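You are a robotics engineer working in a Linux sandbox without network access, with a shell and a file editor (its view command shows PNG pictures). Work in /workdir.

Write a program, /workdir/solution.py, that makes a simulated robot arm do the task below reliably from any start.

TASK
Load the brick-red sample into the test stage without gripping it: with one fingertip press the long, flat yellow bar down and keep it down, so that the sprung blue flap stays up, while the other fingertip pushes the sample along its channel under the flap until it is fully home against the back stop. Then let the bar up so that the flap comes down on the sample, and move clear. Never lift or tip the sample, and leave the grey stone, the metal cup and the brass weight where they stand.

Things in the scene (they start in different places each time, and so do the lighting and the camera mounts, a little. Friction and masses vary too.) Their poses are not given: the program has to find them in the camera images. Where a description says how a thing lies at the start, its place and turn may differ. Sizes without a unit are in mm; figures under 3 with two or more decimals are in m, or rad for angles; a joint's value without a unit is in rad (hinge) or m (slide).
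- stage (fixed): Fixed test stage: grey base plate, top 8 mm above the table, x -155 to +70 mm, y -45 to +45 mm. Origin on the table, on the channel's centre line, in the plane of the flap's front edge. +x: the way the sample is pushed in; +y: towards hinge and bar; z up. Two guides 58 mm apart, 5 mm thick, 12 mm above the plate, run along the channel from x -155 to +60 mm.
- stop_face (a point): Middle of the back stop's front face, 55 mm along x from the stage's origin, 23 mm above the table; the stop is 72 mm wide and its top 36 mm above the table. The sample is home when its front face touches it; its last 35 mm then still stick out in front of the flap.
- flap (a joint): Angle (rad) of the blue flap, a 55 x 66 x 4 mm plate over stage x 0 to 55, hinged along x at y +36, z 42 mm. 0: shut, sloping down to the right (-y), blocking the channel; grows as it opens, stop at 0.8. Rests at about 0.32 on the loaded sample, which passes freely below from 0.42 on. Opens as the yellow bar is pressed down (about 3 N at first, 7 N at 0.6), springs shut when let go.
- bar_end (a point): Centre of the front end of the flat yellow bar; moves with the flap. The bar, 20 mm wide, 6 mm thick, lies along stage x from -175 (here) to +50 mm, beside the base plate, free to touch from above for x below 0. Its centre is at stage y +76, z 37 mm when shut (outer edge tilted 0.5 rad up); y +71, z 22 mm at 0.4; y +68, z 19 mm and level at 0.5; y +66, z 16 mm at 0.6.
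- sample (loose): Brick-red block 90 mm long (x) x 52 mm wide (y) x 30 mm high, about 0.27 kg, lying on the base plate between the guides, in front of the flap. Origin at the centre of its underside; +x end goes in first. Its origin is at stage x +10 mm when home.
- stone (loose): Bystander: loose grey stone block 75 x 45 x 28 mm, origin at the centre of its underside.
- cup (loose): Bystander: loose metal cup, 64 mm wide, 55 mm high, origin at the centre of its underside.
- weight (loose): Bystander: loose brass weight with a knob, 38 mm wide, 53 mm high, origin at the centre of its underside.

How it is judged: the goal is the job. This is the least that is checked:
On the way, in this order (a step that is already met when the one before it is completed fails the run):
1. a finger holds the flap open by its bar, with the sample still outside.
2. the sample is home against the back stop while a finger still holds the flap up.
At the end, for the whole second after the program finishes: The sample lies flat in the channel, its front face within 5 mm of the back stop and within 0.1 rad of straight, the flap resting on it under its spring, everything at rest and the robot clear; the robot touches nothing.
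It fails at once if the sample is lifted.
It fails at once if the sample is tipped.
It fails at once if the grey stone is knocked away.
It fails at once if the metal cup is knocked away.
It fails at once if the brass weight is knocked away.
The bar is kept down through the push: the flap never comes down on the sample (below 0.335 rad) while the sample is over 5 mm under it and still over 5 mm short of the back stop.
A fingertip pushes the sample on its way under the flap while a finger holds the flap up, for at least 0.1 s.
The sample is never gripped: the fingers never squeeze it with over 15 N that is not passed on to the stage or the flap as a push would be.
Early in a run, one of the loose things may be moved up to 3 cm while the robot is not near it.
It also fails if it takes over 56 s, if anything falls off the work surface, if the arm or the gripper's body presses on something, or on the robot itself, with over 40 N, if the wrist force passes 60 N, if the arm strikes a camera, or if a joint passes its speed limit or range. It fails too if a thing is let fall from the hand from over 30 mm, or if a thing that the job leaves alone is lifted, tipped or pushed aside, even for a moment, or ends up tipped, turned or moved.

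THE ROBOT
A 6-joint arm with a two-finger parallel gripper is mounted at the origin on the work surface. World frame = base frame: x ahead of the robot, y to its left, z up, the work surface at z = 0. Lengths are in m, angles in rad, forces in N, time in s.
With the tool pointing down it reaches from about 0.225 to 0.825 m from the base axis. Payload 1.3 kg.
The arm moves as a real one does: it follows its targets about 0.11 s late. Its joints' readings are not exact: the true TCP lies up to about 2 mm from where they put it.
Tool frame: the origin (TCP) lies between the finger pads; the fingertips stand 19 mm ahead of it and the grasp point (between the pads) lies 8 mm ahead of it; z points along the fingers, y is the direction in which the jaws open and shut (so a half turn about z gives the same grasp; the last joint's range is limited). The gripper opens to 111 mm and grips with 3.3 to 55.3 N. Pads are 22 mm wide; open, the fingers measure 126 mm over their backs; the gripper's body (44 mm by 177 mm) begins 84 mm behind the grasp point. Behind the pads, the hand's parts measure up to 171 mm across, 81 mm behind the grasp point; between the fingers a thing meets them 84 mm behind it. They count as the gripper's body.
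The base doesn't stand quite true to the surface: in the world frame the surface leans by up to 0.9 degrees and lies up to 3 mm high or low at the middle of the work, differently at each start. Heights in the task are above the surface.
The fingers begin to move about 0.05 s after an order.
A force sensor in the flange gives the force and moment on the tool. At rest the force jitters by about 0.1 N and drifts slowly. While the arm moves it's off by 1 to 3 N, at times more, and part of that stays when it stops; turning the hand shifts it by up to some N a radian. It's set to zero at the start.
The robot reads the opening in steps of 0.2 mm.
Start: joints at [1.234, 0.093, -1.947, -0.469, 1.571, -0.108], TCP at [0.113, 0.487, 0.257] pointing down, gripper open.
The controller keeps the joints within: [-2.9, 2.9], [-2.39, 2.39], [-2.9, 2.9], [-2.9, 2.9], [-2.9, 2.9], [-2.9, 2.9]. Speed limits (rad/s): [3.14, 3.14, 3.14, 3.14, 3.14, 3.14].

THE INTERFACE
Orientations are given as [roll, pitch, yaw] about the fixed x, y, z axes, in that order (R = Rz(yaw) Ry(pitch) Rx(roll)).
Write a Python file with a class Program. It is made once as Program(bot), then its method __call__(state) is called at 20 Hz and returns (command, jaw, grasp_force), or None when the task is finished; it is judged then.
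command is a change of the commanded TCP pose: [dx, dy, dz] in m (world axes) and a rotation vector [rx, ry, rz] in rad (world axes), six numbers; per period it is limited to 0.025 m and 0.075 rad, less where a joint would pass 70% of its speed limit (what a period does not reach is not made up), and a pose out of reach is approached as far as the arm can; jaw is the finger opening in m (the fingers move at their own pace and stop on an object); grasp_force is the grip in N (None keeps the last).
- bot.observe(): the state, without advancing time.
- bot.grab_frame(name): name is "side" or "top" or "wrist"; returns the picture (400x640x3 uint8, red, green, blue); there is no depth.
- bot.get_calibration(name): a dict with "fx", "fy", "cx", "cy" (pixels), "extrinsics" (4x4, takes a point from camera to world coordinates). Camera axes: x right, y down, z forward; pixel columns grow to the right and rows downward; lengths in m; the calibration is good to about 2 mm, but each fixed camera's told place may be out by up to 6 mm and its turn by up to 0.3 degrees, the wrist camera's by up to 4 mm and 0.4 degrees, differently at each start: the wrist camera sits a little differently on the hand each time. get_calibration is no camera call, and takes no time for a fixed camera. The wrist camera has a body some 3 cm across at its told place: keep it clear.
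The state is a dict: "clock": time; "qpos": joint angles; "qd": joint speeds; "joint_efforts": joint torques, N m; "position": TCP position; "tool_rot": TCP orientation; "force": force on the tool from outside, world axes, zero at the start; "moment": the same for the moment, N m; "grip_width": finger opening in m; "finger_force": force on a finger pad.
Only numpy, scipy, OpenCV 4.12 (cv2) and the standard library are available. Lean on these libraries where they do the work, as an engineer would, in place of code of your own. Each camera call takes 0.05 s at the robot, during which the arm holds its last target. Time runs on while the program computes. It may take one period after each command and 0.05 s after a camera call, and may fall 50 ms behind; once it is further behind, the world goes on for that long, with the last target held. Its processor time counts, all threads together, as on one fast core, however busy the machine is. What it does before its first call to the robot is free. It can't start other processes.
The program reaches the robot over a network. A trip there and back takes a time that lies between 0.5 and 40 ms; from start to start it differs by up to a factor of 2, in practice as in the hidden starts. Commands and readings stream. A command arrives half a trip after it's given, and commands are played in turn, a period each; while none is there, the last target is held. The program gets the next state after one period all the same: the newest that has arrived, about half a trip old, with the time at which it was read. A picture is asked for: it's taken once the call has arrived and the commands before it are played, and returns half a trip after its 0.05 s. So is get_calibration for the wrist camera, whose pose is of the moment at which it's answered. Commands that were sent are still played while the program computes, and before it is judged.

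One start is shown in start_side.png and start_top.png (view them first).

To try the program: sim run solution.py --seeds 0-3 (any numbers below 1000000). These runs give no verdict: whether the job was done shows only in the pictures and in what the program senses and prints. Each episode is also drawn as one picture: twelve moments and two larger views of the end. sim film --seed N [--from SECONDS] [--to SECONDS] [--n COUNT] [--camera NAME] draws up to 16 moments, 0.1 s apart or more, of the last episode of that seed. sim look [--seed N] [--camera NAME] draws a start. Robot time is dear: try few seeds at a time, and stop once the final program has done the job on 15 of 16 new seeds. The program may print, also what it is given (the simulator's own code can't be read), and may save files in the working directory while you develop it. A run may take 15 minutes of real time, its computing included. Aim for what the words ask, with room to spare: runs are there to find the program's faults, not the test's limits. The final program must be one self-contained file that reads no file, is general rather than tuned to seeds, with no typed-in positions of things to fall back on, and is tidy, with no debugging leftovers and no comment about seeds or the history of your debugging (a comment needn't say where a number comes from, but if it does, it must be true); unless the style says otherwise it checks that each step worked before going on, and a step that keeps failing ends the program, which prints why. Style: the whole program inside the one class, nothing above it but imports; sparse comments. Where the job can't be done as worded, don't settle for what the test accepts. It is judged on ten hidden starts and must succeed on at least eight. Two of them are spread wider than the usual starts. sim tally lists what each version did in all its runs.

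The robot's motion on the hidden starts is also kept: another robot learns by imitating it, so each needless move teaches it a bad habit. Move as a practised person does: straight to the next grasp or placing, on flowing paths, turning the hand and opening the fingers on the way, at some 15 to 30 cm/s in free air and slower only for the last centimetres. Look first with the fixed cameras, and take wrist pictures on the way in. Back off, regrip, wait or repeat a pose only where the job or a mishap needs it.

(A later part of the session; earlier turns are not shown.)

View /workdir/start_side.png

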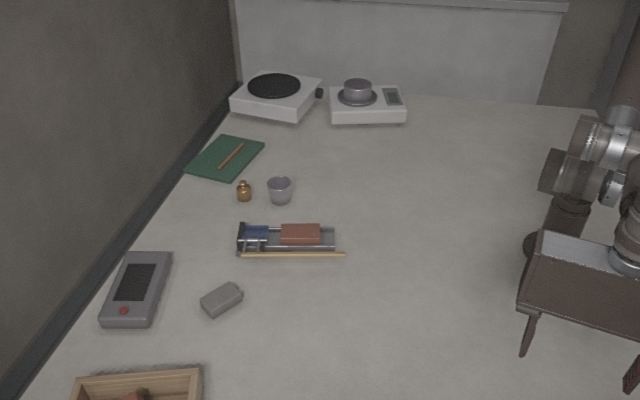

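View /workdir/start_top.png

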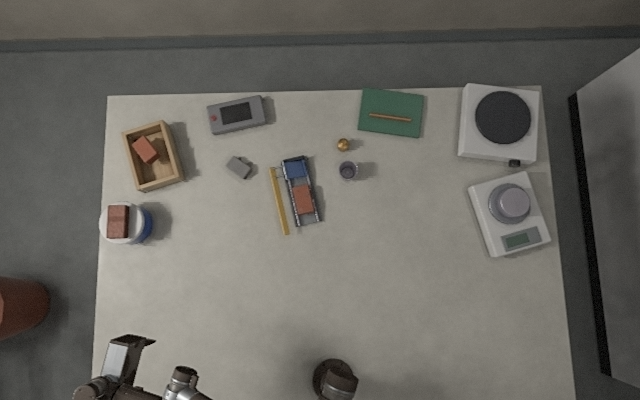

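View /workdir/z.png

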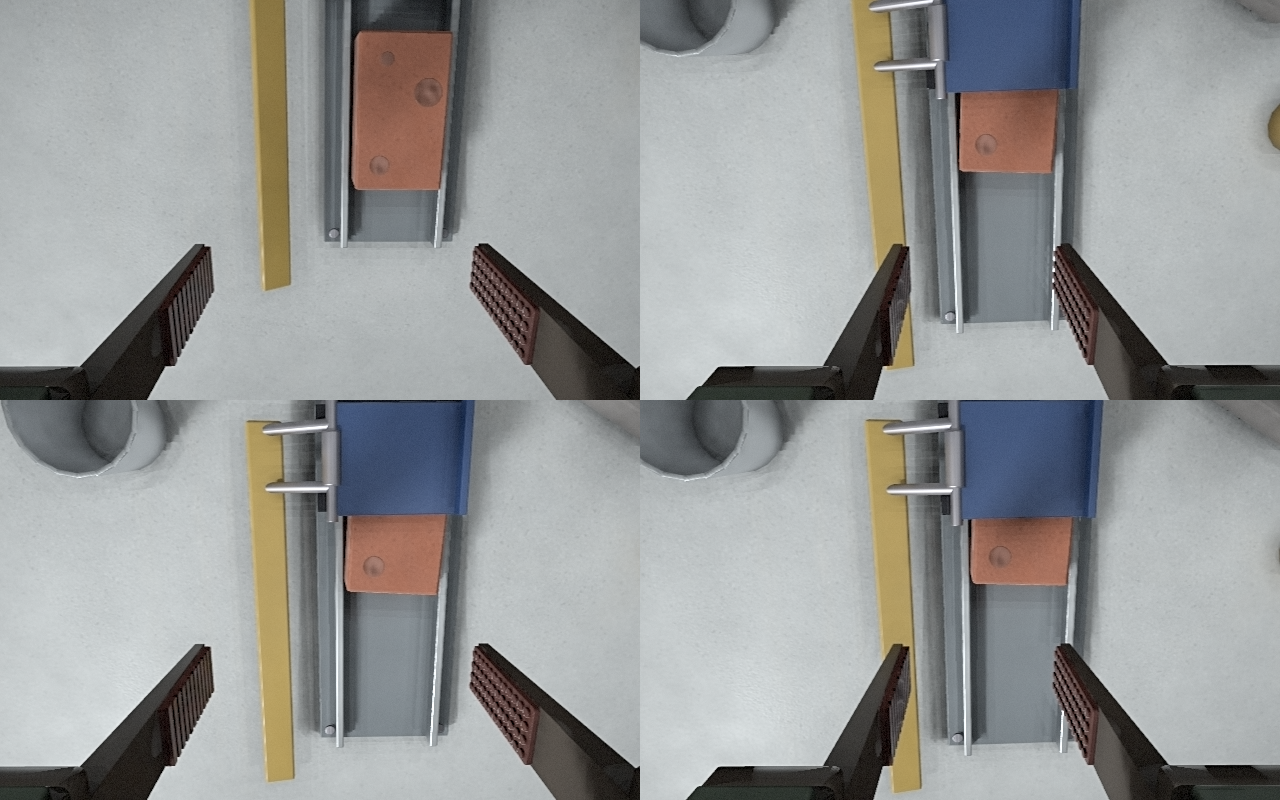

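```bash
cd /workdir; cat > kin.py <<'E'
import pickle,glob,numpy as np
from scipy.spatial.transform import Rotation as Ro
from scipy.optimize import least_squares
np.set_printoptions(precision=4,suppress=True,linewidth=190)
def load(f):
    L=pickle.load(open(f,'rb'));return L
if __name__=='__main__':
    S=[e[1] for f in sorted(glob.glob('d/r_*')) for e in load(f) if e[0]=='st'][::5]
    Q=np.array([s['qpos'] for s in S]);P=np.array([s['position'] for s in S]);R=Ro.from_euler('xyz',[s['tool_rot'] for s in S])
    q0=Q[0];
    def fk(p,Q):
        T=np.tile(P[0],(len(Q),1));Rr=Ro.concatenate([R[0]]*len(Q))
        for j in range(5,-1,-1):
            w=p[j*6:j*6+3];w=w/np.linalg.norm(w);c=p[j*6+3:j*6+6];r=Ro.from_rotvec(np.outer(Q[:,j]-q0[j],w));T=r.apply(T-c)+c;Rr=r*Rr
        return T,Rr
    def res(p):
        T,Rr=fk(p,Q);return np.r_[(T-P).ravel(),.3*(Rr*R.inv()).as_rotvec().ravel(),1e-5*(p-p0)]
    a=q0[0];t=np.array([-np.sin(a),np.cos(a),0]);r=np.array([np.cos(a),np.sin(a),0]);best=None
    for sg in [(1,-1,1,1),(1,-1,-1,1),(1,-1,1,-1),(1,-1,-1,-1)]:
        p0=np.r_[0,0,1,0,0,0,sg[0]*t,0,0,.15,sg[1]*t,0,0,.55,sg[2]*t,r*.4+[0,0,.5],sg[3]*r,P[0]+[0,0,.25],0,0,-1,P[0]]
        o=least_squares(res,p0,max_nfev=30);print(sg,o.cost)
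        if best is None or o.cost<best.cost:best=o
    B=Ro.from_rotvec([0,0,-a])
    for j in range(6):
        w=best.x[j*6:j*6+3];print(j,B.apply(w/np.linalg.norm(w)),B.apply(best.x[j*6+3:j*6+6]))
    print(q0,B.apply(P[0]),(B*R[0]).as_euler('xyz'),np.abs(best.fun).max())
E
python3 kin.py
```

```text
(1, -1, 1, 1) 8.697841369224049e-13
(1, -1, -1, 1) 2.7438889521643637e-10
(1, -1, 1, -1) 6.579752915852147e-11
(1, -1, -1, -1) 2.9119471241117766e-10
0 [-0.  0.  1.] [-0. -0. -0.]
1 [-0.  1. -0.] [0.    0.    0.206]
2 [ 0. -1.  0.] [0.0428 0.     0.6144]
3 [-0.  1. -0.] [ 0.3417 -0.      0.4581]
4 [ 0.9997 -0.     -0.023 ] [0.4941 0.0537 0.4546]
5 [-0.023   0.0051 -0.9997] [0.4951 0.0547 0.2496]
[ 1.2387  0.1044 -1.9483 -0.4589  1.5759 -0.1076] [0.4951 0.0547 0.2496] [-3.1341  0.0223  0.1076] 6.440440933398883e-07
```

```bash
cd /workdir; python3 -c "import matplotlib" ; cat > k2.py <<'E'
import pickle,glob,sys,numpy as np
from scipy.spatial.transform import Rotation as Ro
from scipy.optimize import least_squares
np.set_printoptions(precision=4,suppress=True,linewidth=190)
AX=np.array([[0,0,1],[0,1,0],[0,-1,0],[0,1,0],[0,0,1],[1,0,0.]]);LK=np.array([[0,0,.206],[0,0,.4106],[0,0,.3373],[0,.0537,.1582],[0,-.205,0],[0,0,0]]);AX[5]=[0,-1,0]
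def fk(q):
    R=Ro.identity();p=np.zeros(3);A=[];O=[]
    for j in range(6):
        A.append(R.apply(AX[j]));O.append(p);R=R*Ro.from_rotvec(AX[j]*q[j]);p=p+R.apply(LK[j])
    A=np.array(A);return p,R,np.vstack([np.cross(A,p-np.array(O)).T,A.T])
def logs(f):
    L=pickle.load(open(f,'rb'));s=L[0][1];p,R,_=fk(s['qpos']);
    q=np.array([1.234,0.093,-1.947,-0.469,1.571,-0.108]);pc,Rc,_=fk(q);rows=[]
    for e in L:
        if e[0]=='st':s=e[1]
        if e[0]=='cmd' and e[1]:
            pc=pc+e[1][0][:3];Rc=Ro.from_rotvec(e[1][0][3:])*Rc
            for _ in range(3):
                p,R,J=fk(q);q=q+np.linalg.solve(J,np.r_[pc-p,(Rc*R.inv()).as_rotvec()])
            rows.append(np.r_[s['clock'],q,s['qpos'],s['qd'],s['joint_efforts'],fk(s['qpos'])[2].T@np.r_[s['force'],0,0,0],np.linalg.norm(fk(s['qpos'])[0]-s['position'])])
    return np.array(rows)
if __name__=='__main__':
    import matplotlib;matplotlib.use('Agg');import matplotlib.pyplot as pl
    F=sorted(glob.glob('d/r_*'));ix=[int(a) for a in sys.argv[1:]];fig,ax=pl.subplots(6,len(ix),figsize=(19,14))
    for c,i in enumerate(ix):
        D=logs(F[-i]);D=D[D[:,0]<7];t=D[:,0];print(D[:,-1].max())
        for j in range(6):
            a=ax[j,c];e=np.interp(t-.19,t,D[:,1+j])-D[:,7+j];a.plot(t,e*1e3,label='err mrad');a.plot(t,np.clip(D[:,13+j]*100,-30,30),label='qd');a.plot(t,(D[:,19+j]-(D[:,19+j].mean() if j in(1,2,3) else 0))*5,label='5eff');a.plot(t,D[:,25+j]*5,label='5ext');a.grid();a.set_ylim(-45,45)
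    ax[0,0].legend();pl.tight_layout();pl.savefig('z.png',dpi=90)
E
python3 k2.py 1 2 3
```

```text
Traceback (most recent call last):
  File "<string>", line 1, in <module>
    import matplotlib
ModuleNotFoundError: No module named 'matplotlib'
Traceback (most recent call last):
  File "/workdir/k2.py", line 23, in <module>
    import matplotlib;matplotlib.use('Agg');import matplotlib.pyplot as pl
    ^^^^^^^^^^^^^^^^^
ModuleNotFoundError: No module named 'matplotlib'
```

```bash
cd /workdir; python3 - <<'E'
s=open('k2.py').read()
s=s[:s.index("if __name__")]+'''if __name__=='__main__':
    import cv2
    F=sorted(glob.glob('d/r_*'));cols=[]
    for i in map(int,sys.argv[1:]):
        D=logs(F[-i]);D=D[D[:,0]<7];t=D[:,0];print(D[:,-1].max());rows=[]
        for j in range(6):
            im=np.full((200,600,3),255,np.uint8)
            for y in range(-40,41,10):cv2.line(im,(0,int(100-y*2.2)),(600,int(100-y*2.2)),(225,225,225) if y else (90,90,90))
            for x in range(8):cv2.line(im,(x*85,0),(x*85,200),(225,225,225))
            e=np.interp(t-.19,t,D[:,1+j])-D[:,7+j]
            for v,c in((e*1e3,(255,0,0)),(np.clip(D[:,13+j]*100,-40,40),(0,160,0)),((D[:,19+j]-(D[:,19+j].mean() if j in(1,2,3) else 0))*5,(0,0,255)),(D[:,25+j]*5,(0,0,0))):
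                cv2.polylines(im,[np.c_[t*85,100-v*2.2].astype(np.int32)],False,c,1,cv2.LINE_AA)
            cv2.rectangle(im,(0,0),(599,199),(0,0,0));rows.append(im)
        cols.append(np.vstack(rows))
    cv2.imwrite('z.png',np.hstack(cols))
'''
open('k2.py','w').write(s)
E
python3 k2.py 1 2 3
```

View /workdir/z.png

```text
0.00018124503737892194
0.00018124920520898533
0.0001812497289917763
```

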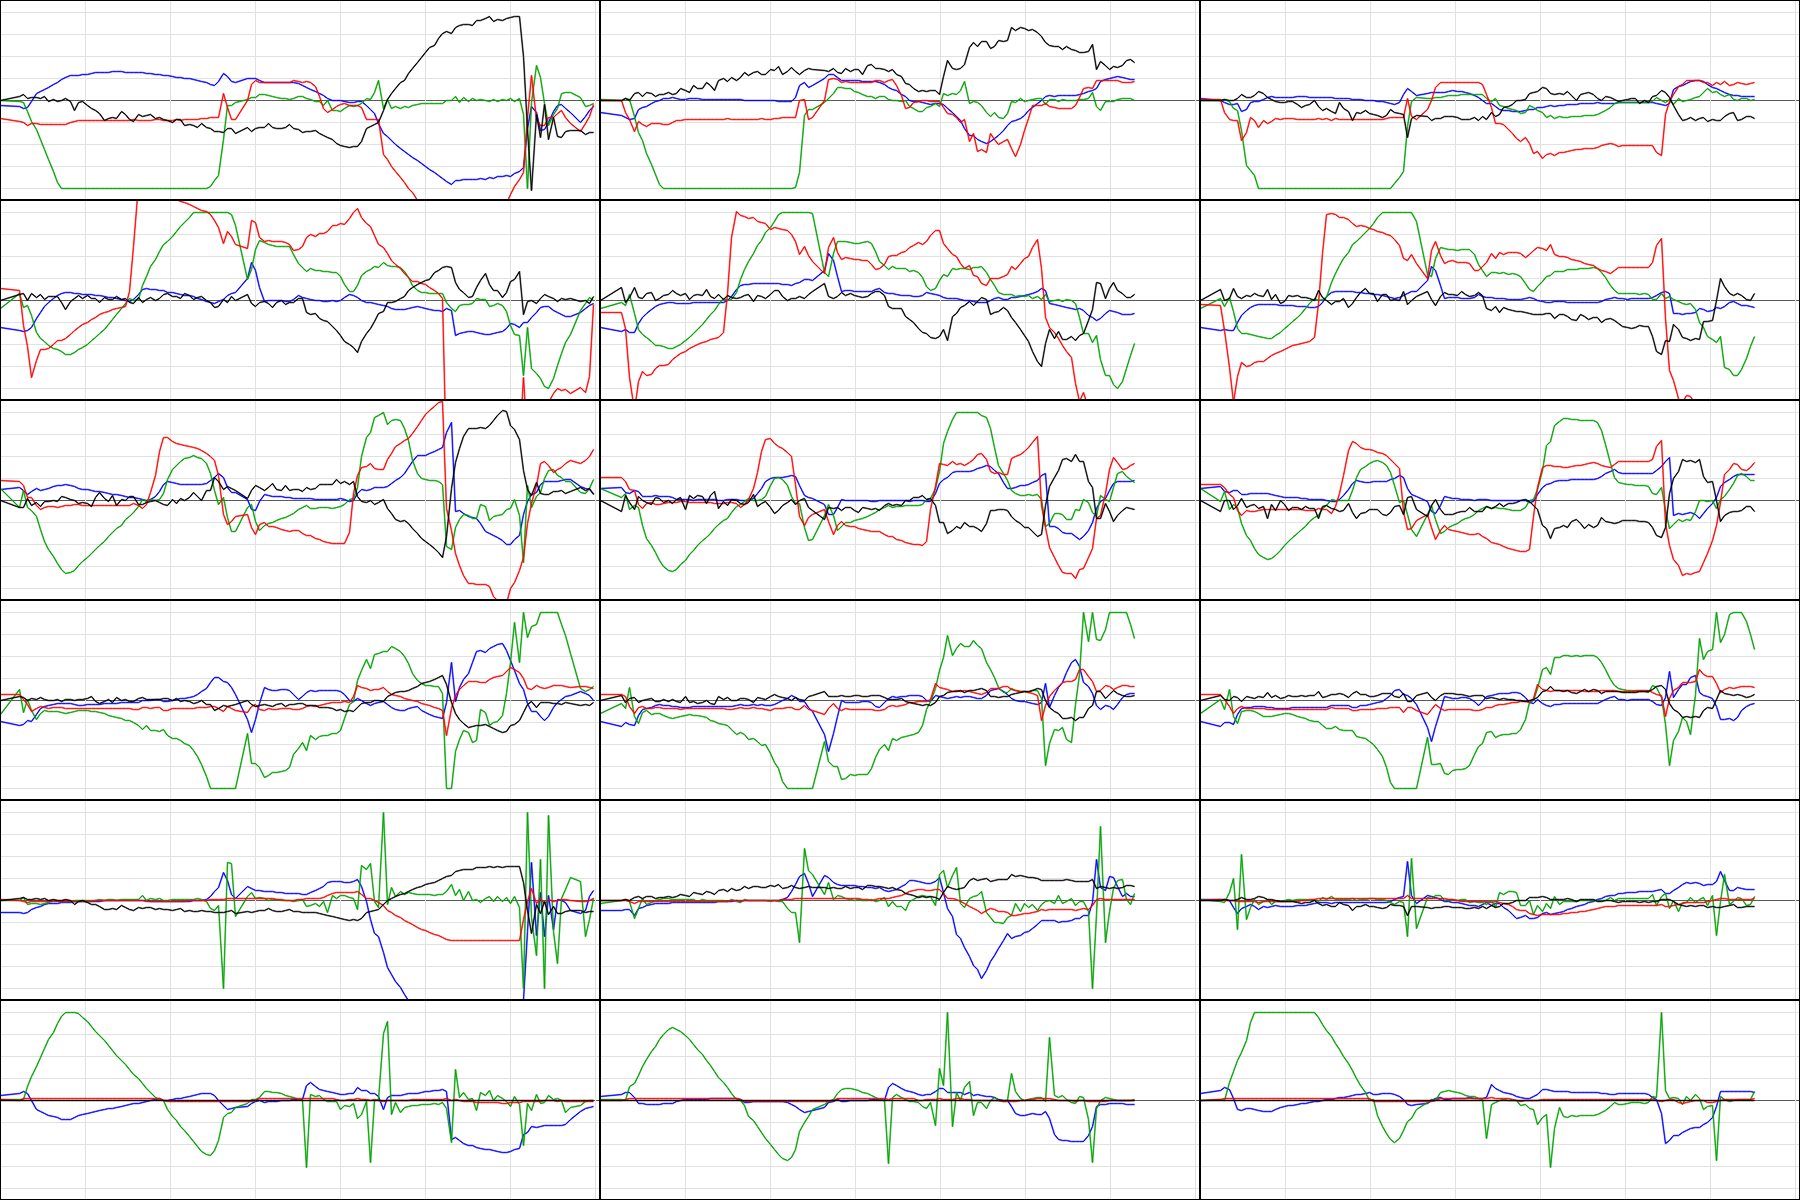

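```bash
cd /workdir; cat > k3.py <<'E'
from k2 import *
F=sorted(glob.glob('d/r_*'));Ds=[logs(f) for f in F[3:]]
for j in range(5):
    out=[];fr=[]
    for D in Ds:
        D=D[(D[:,0]>3)&(D[:,0]<6.8)];t=D[:,0];q=D[:,7:13];best=None
        a=q[:,1];b=a-q[:,2];G=[np.sin(a),np.sin(b)] if j==1 else [np.sin(b)] if j==2 else []
        for d in np.arange(.12,.24,.01):
            e=np.interp(t-d,t,D[:,1+j])-q[:,j];I=np.cumsum(e*np.gradient(t));A=np.c_[e,I,D[:,13+j],np.ones(len(t)),*G][5:]
            x,r,*_=np.linalg.lstsq(A,D[5:,19+j],rcond=None);r=np.std(A@x-D[5:,19+j])
            if best is None or r<best[0]:best=(r,d,*x[:3])
        out.append(best)
    for D in Ds:
        D=D[D[:,0]<3.5];q=D[:,7:13];a=q[:,1];b=a-q[:,2];m=np.abs(D[:,13+j])>.02;G=[np.sin(a),np.sin(b)] if j==1 else [np.sin(b)] if j==2 else []
        A=np.c_[np.sign(D[:,13+j]),np.ones(len(D)),*G][m];fr.append(np.linalg.lstsq(A,D[m,19+j],rcond=None)[0][0])
    print(j,'rms,delay,kp,ki,kd',np.median(out,0),'kp',np.array(out)[:,2].round(0),'fric',np.round(fr,1))
E
python3 k3.py
```

```text
0 rms,delay,kp,ki,kd [  0.7433   0.12   275.6758 114.5857   1.67  ] kp [490. 192. 264. 278. 368. 114. 273. 510. 224. 302.] fric [1.4 0.9 0.9 1.7 1.7 1.8 0.9 1.7 1.7 1.7]
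1 rms,delay,kp,ki,kd [   0.907     0.12   1106.604   622.3826  -63.4804] kp [ 942.  972. 1197. 1094. 1057.  743. 1276. 1261. 1120. 1160.] fric [5.8 5.3 5.3 5.2 4.9 5.8 5.4 5.8 4.9 5.3]
2 rms,delay,kp,ki,kd [  0.7001   0.13   436.0534  -0.8027 -23.2423] kp [527. 523. 387. 440. 504. 320. 426. 479. 432. 350.] fric [2.9 2.9 2.9 2.9 2.5 2.9 2.5 2.6 2.3 2.6]
3 rms,delay,kp,ki,kd [  0.3614   0.175  122.2762  84.348    0.7727] kp [150. 180. 102.  96. 138.  39. 129. 142. 116. 107.] fric [1.6 0.  0.  1.5 0.  1.6 0.8 0.1 0.1 0.6]
4 rms,delay,kp,ki,kd [ 0.1589  0.14   42.8726 33.5034  0.4503] kp [20. 39. 44. 25. 62. 32. 59. 45. 41. 48.] fric [-0.  0.  0.  0.  0.  0.  0.  0.  0.  0.]
```

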